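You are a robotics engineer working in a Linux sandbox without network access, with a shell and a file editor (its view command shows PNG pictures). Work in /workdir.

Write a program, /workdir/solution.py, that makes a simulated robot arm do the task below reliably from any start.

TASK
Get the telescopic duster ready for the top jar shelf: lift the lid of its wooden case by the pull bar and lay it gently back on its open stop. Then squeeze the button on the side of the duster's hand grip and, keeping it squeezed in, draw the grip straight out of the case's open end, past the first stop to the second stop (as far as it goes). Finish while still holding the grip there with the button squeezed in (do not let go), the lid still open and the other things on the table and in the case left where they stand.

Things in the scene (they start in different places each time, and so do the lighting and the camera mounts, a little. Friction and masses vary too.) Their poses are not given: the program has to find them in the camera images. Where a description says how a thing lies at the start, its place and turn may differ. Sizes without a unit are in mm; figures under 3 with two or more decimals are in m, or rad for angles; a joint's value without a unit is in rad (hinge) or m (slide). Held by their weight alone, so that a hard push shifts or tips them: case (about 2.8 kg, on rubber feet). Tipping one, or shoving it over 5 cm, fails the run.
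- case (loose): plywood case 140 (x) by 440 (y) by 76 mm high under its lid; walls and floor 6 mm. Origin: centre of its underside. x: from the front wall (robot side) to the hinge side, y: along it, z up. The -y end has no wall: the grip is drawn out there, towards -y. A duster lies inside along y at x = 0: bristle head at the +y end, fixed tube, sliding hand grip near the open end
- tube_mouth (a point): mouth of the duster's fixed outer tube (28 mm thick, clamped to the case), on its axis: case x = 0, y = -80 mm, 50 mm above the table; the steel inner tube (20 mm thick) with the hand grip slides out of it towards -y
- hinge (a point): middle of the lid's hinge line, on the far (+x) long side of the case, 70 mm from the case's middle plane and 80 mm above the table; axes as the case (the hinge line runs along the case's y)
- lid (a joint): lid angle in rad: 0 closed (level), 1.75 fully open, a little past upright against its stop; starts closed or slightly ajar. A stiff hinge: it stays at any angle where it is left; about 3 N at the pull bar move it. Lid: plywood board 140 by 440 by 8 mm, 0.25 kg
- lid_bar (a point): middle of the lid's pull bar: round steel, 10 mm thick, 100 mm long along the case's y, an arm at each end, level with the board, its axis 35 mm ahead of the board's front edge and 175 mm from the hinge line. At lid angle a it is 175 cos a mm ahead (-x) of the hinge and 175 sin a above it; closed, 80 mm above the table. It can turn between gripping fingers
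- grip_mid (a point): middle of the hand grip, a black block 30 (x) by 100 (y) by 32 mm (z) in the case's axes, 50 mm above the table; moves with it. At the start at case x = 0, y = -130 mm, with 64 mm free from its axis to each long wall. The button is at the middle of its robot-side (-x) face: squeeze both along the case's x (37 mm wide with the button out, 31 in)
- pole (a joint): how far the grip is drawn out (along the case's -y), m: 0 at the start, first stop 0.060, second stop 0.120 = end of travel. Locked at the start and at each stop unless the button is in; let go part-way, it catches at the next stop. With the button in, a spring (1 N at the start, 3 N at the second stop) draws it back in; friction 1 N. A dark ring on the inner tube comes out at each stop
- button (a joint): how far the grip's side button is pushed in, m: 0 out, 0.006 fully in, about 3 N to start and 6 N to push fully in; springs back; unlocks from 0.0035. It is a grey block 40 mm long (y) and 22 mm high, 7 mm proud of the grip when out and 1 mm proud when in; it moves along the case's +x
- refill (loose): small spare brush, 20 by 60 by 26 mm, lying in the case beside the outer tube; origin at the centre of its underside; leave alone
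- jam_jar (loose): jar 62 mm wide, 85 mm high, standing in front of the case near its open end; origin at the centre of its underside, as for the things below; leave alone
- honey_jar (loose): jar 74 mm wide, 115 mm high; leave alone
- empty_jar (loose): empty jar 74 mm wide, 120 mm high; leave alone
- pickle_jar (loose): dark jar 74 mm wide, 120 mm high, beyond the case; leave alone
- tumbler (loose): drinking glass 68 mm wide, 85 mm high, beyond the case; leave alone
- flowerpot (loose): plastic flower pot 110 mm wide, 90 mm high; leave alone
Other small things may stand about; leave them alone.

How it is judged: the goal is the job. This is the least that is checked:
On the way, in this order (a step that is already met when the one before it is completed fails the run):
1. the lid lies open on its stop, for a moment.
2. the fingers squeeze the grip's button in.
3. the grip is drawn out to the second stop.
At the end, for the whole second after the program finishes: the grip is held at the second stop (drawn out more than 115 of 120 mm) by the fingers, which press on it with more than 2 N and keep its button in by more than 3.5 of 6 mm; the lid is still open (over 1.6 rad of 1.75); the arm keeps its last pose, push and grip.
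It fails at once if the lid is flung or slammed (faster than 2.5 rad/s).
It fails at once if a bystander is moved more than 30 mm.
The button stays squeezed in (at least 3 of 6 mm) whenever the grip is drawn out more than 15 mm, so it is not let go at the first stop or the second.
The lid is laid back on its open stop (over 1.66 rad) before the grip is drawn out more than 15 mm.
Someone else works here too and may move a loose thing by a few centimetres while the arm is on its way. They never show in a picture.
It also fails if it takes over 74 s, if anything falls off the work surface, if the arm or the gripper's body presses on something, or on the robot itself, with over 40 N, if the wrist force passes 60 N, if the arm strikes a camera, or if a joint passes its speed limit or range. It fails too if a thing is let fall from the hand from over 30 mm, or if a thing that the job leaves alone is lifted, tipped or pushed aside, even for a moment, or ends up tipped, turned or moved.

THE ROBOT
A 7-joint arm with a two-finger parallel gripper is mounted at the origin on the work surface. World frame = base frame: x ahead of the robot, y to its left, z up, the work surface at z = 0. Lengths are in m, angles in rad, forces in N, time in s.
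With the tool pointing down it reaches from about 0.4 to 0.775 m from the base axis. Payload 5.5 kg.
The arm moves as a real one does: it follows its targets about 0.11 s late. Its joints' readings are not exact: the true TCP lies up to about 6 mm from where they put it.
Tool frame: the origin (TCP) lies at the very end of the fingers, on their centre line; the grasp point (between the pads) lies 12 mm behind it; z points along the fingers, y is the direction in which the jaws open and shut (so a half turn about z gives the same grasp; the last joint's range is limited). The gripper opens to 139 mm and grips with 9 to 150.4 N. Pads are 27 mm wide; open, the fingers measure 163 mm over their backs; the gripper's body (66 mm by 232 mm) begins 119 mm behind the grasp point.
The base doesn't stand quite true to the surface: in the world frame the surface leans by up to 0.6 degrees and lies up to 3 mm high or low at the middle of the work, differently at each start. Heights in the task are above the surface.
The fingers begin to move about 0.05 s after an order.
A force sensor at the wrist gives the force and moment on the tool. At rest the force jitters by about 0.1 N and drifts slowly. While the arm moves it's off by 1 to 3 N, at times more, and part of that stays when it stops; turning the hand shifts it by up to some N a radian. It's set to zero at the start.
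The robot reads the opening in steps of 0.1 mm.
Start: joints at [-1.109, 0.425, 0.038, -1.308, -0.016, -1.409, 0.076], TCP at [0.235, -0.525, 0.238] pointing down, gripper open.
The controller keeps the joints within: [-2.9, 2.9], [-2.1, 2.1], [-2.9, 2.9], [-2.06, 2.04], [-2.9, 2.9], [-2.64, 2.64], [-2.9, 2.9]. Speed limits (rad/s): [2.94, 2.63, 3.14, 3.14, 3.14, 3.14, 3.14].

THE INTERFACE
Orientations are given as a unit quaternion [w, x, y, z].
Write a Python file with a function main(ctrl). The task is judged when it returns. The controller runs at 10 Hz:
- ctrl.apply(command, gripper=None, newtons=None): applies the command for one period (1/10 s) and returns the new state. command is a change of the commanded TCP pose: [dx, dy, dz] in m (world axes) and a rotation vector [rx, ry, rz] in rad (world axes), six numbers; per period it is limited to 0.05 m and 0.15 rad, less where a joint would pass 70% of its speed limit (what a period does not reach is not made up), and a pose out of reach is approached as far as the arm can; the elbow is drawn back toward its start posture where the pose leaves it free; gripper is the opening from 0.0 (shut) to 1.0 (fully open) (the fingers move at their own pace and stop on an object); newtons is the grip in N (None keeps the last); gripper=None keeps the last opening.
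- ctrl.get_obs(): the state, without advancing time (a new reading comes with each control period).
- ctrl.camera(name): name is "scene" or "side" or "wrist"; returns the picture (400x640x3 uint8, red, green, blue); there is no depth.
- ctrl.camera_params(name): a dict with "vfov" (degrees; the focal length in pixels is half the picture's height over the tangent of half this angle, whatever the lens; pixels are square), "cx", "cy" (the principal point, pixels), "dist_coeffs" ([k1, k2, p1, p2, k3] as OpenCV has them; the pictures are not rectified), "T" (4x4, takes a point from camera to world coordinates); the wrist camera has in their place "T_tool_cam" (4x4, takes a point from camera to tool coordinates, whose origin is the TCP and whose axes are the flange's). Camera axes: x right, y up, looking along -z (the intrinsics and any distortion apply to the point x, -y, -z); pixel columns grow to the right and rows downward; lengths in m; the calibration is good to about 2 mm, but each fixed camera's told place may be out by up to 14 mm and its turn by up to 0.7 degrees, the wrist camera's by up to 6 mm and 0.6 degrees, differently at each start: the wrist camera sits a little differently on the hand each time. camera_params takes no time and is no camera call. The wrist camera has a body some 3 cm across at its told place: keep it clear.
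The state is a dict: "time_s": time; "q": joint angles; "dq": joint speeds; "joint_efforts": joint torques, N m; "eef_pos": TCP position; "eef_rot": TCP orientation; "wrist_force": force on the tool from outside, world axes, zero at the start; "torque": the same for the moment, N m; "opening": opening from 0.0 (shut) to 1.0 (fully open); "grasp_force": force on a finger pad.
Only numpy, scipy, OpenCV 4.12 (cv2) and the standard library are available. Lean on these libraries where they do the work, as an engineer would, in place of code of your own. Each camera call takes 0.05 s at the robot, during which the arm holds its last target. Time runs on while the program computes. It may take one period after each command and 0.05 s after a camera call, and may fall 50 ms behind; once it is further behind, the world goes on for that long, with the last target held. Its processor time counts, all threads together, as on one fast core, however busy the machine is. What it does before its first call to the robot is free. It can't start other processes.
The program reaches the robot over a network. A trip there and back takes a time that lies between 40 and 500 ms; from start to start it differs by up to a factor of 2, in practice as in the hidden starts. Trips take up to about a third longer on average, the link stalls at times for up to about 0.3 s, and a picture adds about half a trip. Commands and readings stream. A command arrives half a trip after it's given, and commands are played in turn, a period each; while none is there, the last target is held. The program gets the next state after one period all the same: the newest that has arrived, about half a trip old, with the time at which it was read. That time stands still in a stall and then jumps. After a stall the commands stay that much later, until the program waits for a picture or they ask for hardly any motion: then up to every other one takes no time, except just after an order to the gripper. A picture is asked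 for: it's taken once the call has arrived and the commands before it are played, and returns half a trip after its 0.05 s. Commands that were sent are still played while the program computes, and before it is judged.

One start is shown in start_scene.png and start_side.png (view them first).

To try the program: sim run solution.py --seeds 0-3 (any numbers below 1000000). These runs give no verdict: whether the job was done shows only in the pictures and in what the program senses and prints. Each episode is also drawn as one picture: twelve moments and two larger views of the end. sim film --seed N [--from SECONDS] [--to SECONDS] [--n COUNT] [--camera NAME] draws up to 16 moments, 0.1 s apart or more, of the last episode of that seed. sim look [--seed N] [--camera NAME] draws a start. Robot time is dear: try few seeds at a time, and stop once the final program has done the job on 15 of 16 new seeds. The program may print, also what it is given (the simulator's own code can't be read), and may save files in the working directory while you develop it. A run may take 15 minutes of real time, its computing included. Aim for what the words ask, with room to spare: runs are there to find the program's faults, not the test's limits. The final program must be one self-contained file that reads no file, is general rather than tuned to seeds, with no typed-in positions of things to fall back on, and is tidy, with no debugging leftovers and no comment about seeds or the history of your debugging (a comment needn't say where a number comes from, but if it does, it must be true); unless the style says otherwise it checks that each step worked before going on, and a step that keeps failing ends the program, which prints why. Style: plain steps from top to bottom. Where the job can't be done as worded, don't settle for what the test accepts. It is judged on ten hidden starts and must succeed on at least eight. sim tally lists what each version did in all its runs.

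```bash
cd /workdir; ls -la; sim --help; sim run --help; sim film --help; sim look --help; nproc; python3 -c "import cv2, scipy; print(cv2.__version__, scipy.__version__)"
```

View /workdir/start_scene.png

View /workdir/start_side.png

```text
total 752
drwxr-xr-x  3 agent agent   4096 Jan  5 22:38 .
drwxr-xr-x 23 root  root    4096 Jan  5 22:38 ..
drwxr-xr-x  2 agent agent   4096 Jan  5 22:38 pics
-rw-r--r--  1 agent agent 394518 Jan  1  1970 start_scene.png
-rw-r--r--  1 agent agent 360130 Jan  1  1970 start_side.png
usage: sim [-h] {run,look,film,tally} ...

positional arguments:
  {run,look,film,tally}

options:
  -h, --help            show this help message and exit
usage: sim run [-h] [--seeds SEEDS] [--film] program

positional arguments:
  program

options:
  -h, --help     show this help message and exit
  --seeds SEEDS
  --film
usage: sim film [-h] [--seed SEED] [--from START] [--to STOP] [--n N]
                [--camera CAMERA]

options:
  -h, --help       show this help message and exit
  --seed SEED
  --from START
  --to STOP
  --n N
  --camera CAMERA
usage: sim look [-h] [--seed SEED] [--camera CAMERA]

options:
  -h, --help       show this help message and exit
  --seed SEED
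  --camera CAMERA
4
4.12.0 1.16.1
```

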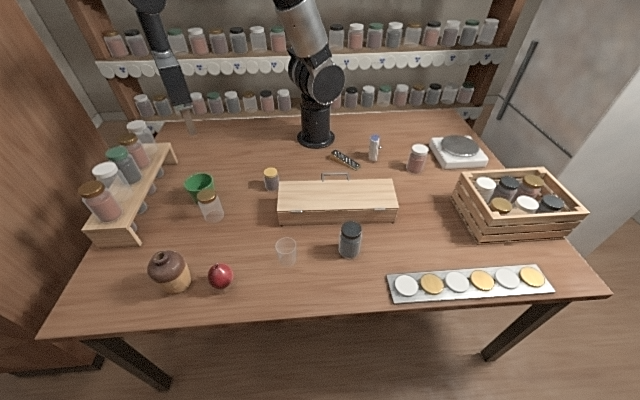

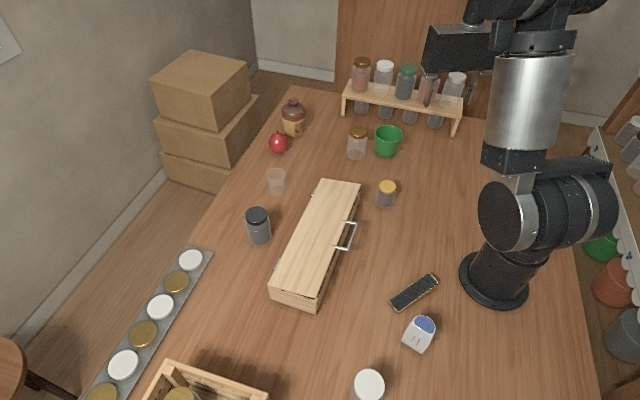

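```bash
cd /workdir; for s in 1 2 3 4 5 6; do sim look --seed $s; done; sim look --seed 1 --camera wrist; ls pics
cat > probe.py <<'E'
import numpy as np, cv2, pickle, time
def main(ctrl):
    np.set_printoptions(precision=4, suppress=True)
    print(ctrl.get_obs())
    for n in ("scene","side","wrist"):
        print(n, ctrl.camera_params(n))
E
sim run probe.py --seeds 1
```

```text
picture: /workdir/pics/look_1.png
picture: /workdir/pics/look_2.png
picture: /workdir/pics/look_3.png
picture: /workdir/pics/look_4.png
picture: /workdir/pics/look_5.png
picture: /workdir/pics/look_6.png
picture: /workdir/pics/look_7.png
look_1.png
look_2.png
look_3.png
look_4.png
look_5.png
look_6.png
look_7.png
seed 1: ran (1.3 s)
  peaks (forces smoothed over 0.04 s; joint_speed as a share of its limit): {'wrist_N': 0.07, 'joint_speed': 0.0}
  printed:
    {'time_s': 0.0, 'q': array([-1.1094,  0.4248,  0.0377, -1.309 , -0.0155, -1.4088,  0.0764]), 'dq': array([-0.0009, -0.0003,  0.001 ,  0.0006,  0.0003,  0.0007,  0.0004]), 'joint_efforts': array([  0.3794, -72.3032,  -2.7232,  25.8741,  -1.7389,   0.0186,
             0.0529]), 'eef_pos': array([ 0.2353, -0.5243,  0.2382]), 'eef_rot': array([-0.0002,  0.8395, -0.5434, -0.0003]), 'wrist_force': array([0., 0., 0.]), 'torque': array([ 0.0053, -0.0121,  0.0036]), 'grasp_force': 0.0, 'opening': 0.999884643114636}
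    scene {'vfov': 69.26549101152804, 'cx': 318.5795159646116, 'cy': 201.35508059297513, 'dist_coeffs': array([0.0123, 0.    , 0.    , 0.    , 0.    ]), 'T': array([[ 0.0558, -0.6931,  0.7187,  1.324 ],
           [ 0.9984,  0.0316, -0.0471, -0.0819],
           [ 0.0099,  0.7202,  0.6937,  0.8196],
           [ 0.    ,  0.    ,  0.    ,  1.    ]])}
    side {'vfov': 57.56913246934743, 'cx': 317.09138797410384, 'cy': 205.40140292601868, 'dist_coeffs': array([0.0138, 0.    , 0.    , 0.    , 0.    ]), 'T': array([[-0.9647,  0.1929, -0.1792,  0.3525],
           [-0.2633, -0.7144,  0.6483,  0.7026],
           [-0.003 ,  0.6727,  0.74  ,  0.9437],
           [ 0.    ,  0.    ,  0.    ,  1.    ]])}
    wrist {'vfov': 66.3776234899515, 'cx': 321.8057436024522, 'cy': 194.57163657222458, 'dist_coeffs': array([-0.0416,  0.    ,  0.    ,  0.    ,  0.    ]), 'T_tool_cam': array([[ 0.0005,  0.982 ,  0.189 ,  0.0689],
           [ 1.    , -0.0004, -0.0005, -0.0076],
           [-0.0005,  0.189 , -0.982 , -0.2405],
           [ 0.    ,  0.    ,  0.    ,  1.    ]])}
1 run
```

View /workdir/pics/look_1.png

View /workdir/pics/look_7.png

```bash
cd /workdir; python3 -c "
import cv2,numpy as np
I=[cv2.imread(f'pics/look_{i}.png') for i in range(1,7)]
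print(I[0].shape)
cv2.imwrite('m.png',np.vstack([np.hstack(I[i:i+2]) for i in (0,2,4)]))"; ls pics
```

View /workdir/m.png

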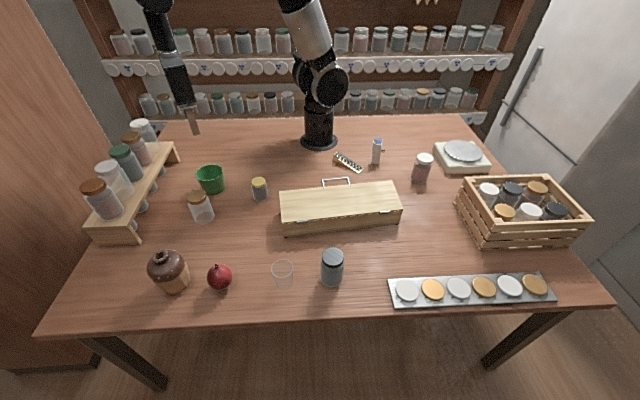

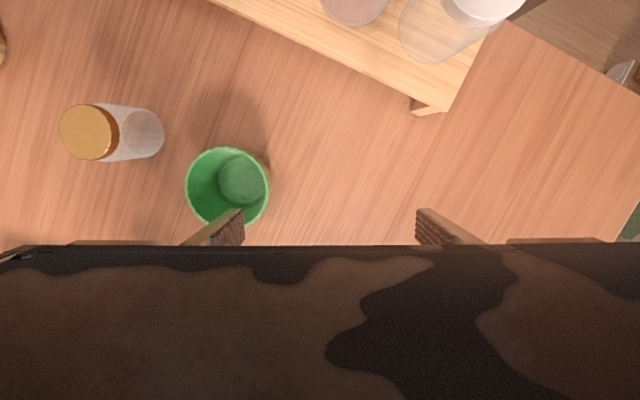

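```text
(400, 640, 3)
look_1.png
look_2.png
look_3.png
look_4.png
look_5.png
look_6.png
look_7.png
```

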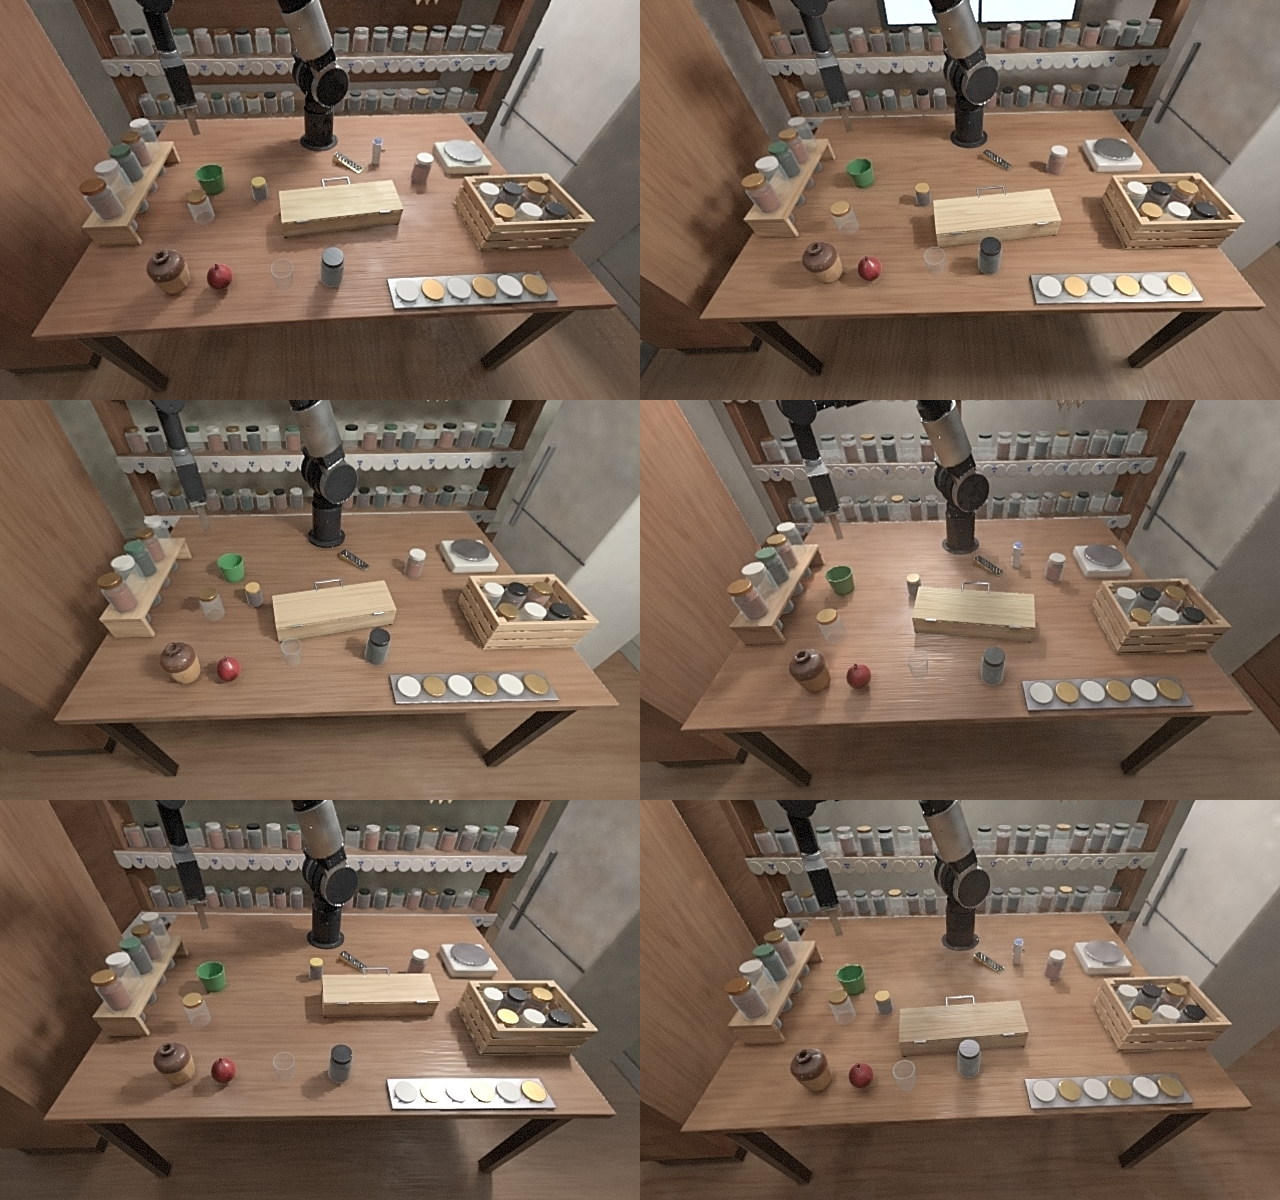

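```bash
cd /workdir; mkdir -p data; cat > probe.py <<'E'
import numpy as np, cv2, pickle, time
from scipy.spatial.transform import Rotation as Rot
def R_(o): return Rot.from_quat(o['eef_rot'],scalar_first=True)
def main(ctrl):
    np.set_printoptions(precision=4, suppress=True)
    o=ctrl.get_obs(); S=dict(p=o['eef_pos'].copy(),R=R_(o)); log=[]; shots=[]
    P={n:ctrl.camera_params(n) for n in ("scene","side","wrist")}
    def snap(names=("scene","side","wrist")):
        d={n:ctrl.camera(n) for n in names}; d['obs']=ctrl.get_obs(); shots.append(d)
        print(d['obs']['time_s'],S['p'],d['obs']['eef_pos'],(R_(d['obs'])*S['R'].inv()).as_rotvec(),d['obs']['q'],d['obs']['wrist_force'],d['obs']['opening'])
    def go(p,R,T,g=None,w=8):
        p0,R0=S['p'],S['R']; n=int(T*10); s=np.linspace(0,1,n+1); s=s*s*(3-2*s); rv=(R*R0.inv()).as_rotvec()
        for d in np.diff(s): log.append(ctrl.apply(np.r_[(p-p0)*d,rv*d],gripper=g))
        for i in range(w): log.append(ctrl.apply(np.zeros(6)))
        S['p'],S['R']=np.array(p),R
    D=Rot.from_matrix(np.array([[0,-1,0],[-1,0,0],[0,0,-1.]]).T)
    snap()
    go(np.array([.4,-.35,.30]),D,1.5,w=0)
    go(np.array([.48,0,.30]),D,2); snap()
    go(np.array([.42,0,.17]),D,1.5,g=.21); snap()
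    go(np.array([.48,-.12,.20]),Rot.from_rotvec([0,-.33,0])*D,2,g=.43); snap()
    go(np.array([.5,0,.28]),Rot.from_rotvec([.2,0,0])*Rot.from_rotvec([0,0,1.57])*D,2.5,g=0); snap()
    pickle.dump(dict(P=P,log=log,shots=shots),open('data/p_%.3f.pkl'%P['scene']['vfov'],'wb'))
E
sim run probe.py --seeds 5; ls data pics
```

```text
seed 5: ran (16.35 s)
  peaks (forces smoothed over 0.04 s; joint_speed as a share of its limit): {'wrist_N': 1.46, 'joint_speed': 0.27}
  printed:
    0.6083 [ 0.2355 -0.5245  0.2381] [ 0.2355 -0.5245  0.2381] [-0. -0. -0.] [-1.1094  0.4254  0.0377 -1.3083 -0.0155 -1.4088  0.0764] [0.0928 0.0322 0.1095] 0.999884643114636
    5.3417 [0.48 0.   0.3 ] [0.4799 0.     0.3003] [-0.0007  0.0003  0.0002] [-0.0152  0.1852  0.1144 -1.4732 -0.0217 -1.4847  1.6697] [ 1.7476 -0.0723  0.0433] 0.999884643114636
    8.0667 [0.42 0.   0.17] [ 0.42   -0.      0.1703] [-0.0006  0.      0.0001] [ 0.1317  0.1708 -0.0499 -1.8504  0.0087 -1.1207  1.6494] [ 1.4247 -0.1463 -0.2355] 0.20968276856524873
    11.3083 [ 0.48 -0.12  0.2 ] [ 0.4799 -0.12    0.2004] [-0.0006  0.0002 -0.0001] [-0.0305  0.069  -0.2174 -1.9369  0.1272 -0.8204  1.2539] [-0.5074  0.0978 -0.0558] 0.43035328046142757
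    15.0167 [0.5  0.   0.28] [ 0.4999 -0.0001  0.2804] [-0.0002 -0.0006 -0.0001] [-0.1528  0.2621  0.0622 -1.4203  0.1836 -1.4792 -0.1104] [-2.3495 -4.1799  0.2645] 0.003662581110310022
seed 5 drawn, picture: /workdir/pics/film_2_5.png
1 run
data:
p_69.265.pkl

pics:
film_2_5.png
look_1.png
look_2.png
look_3.png
look_4.png
look_5.png
look_6.png
look_7.png
```

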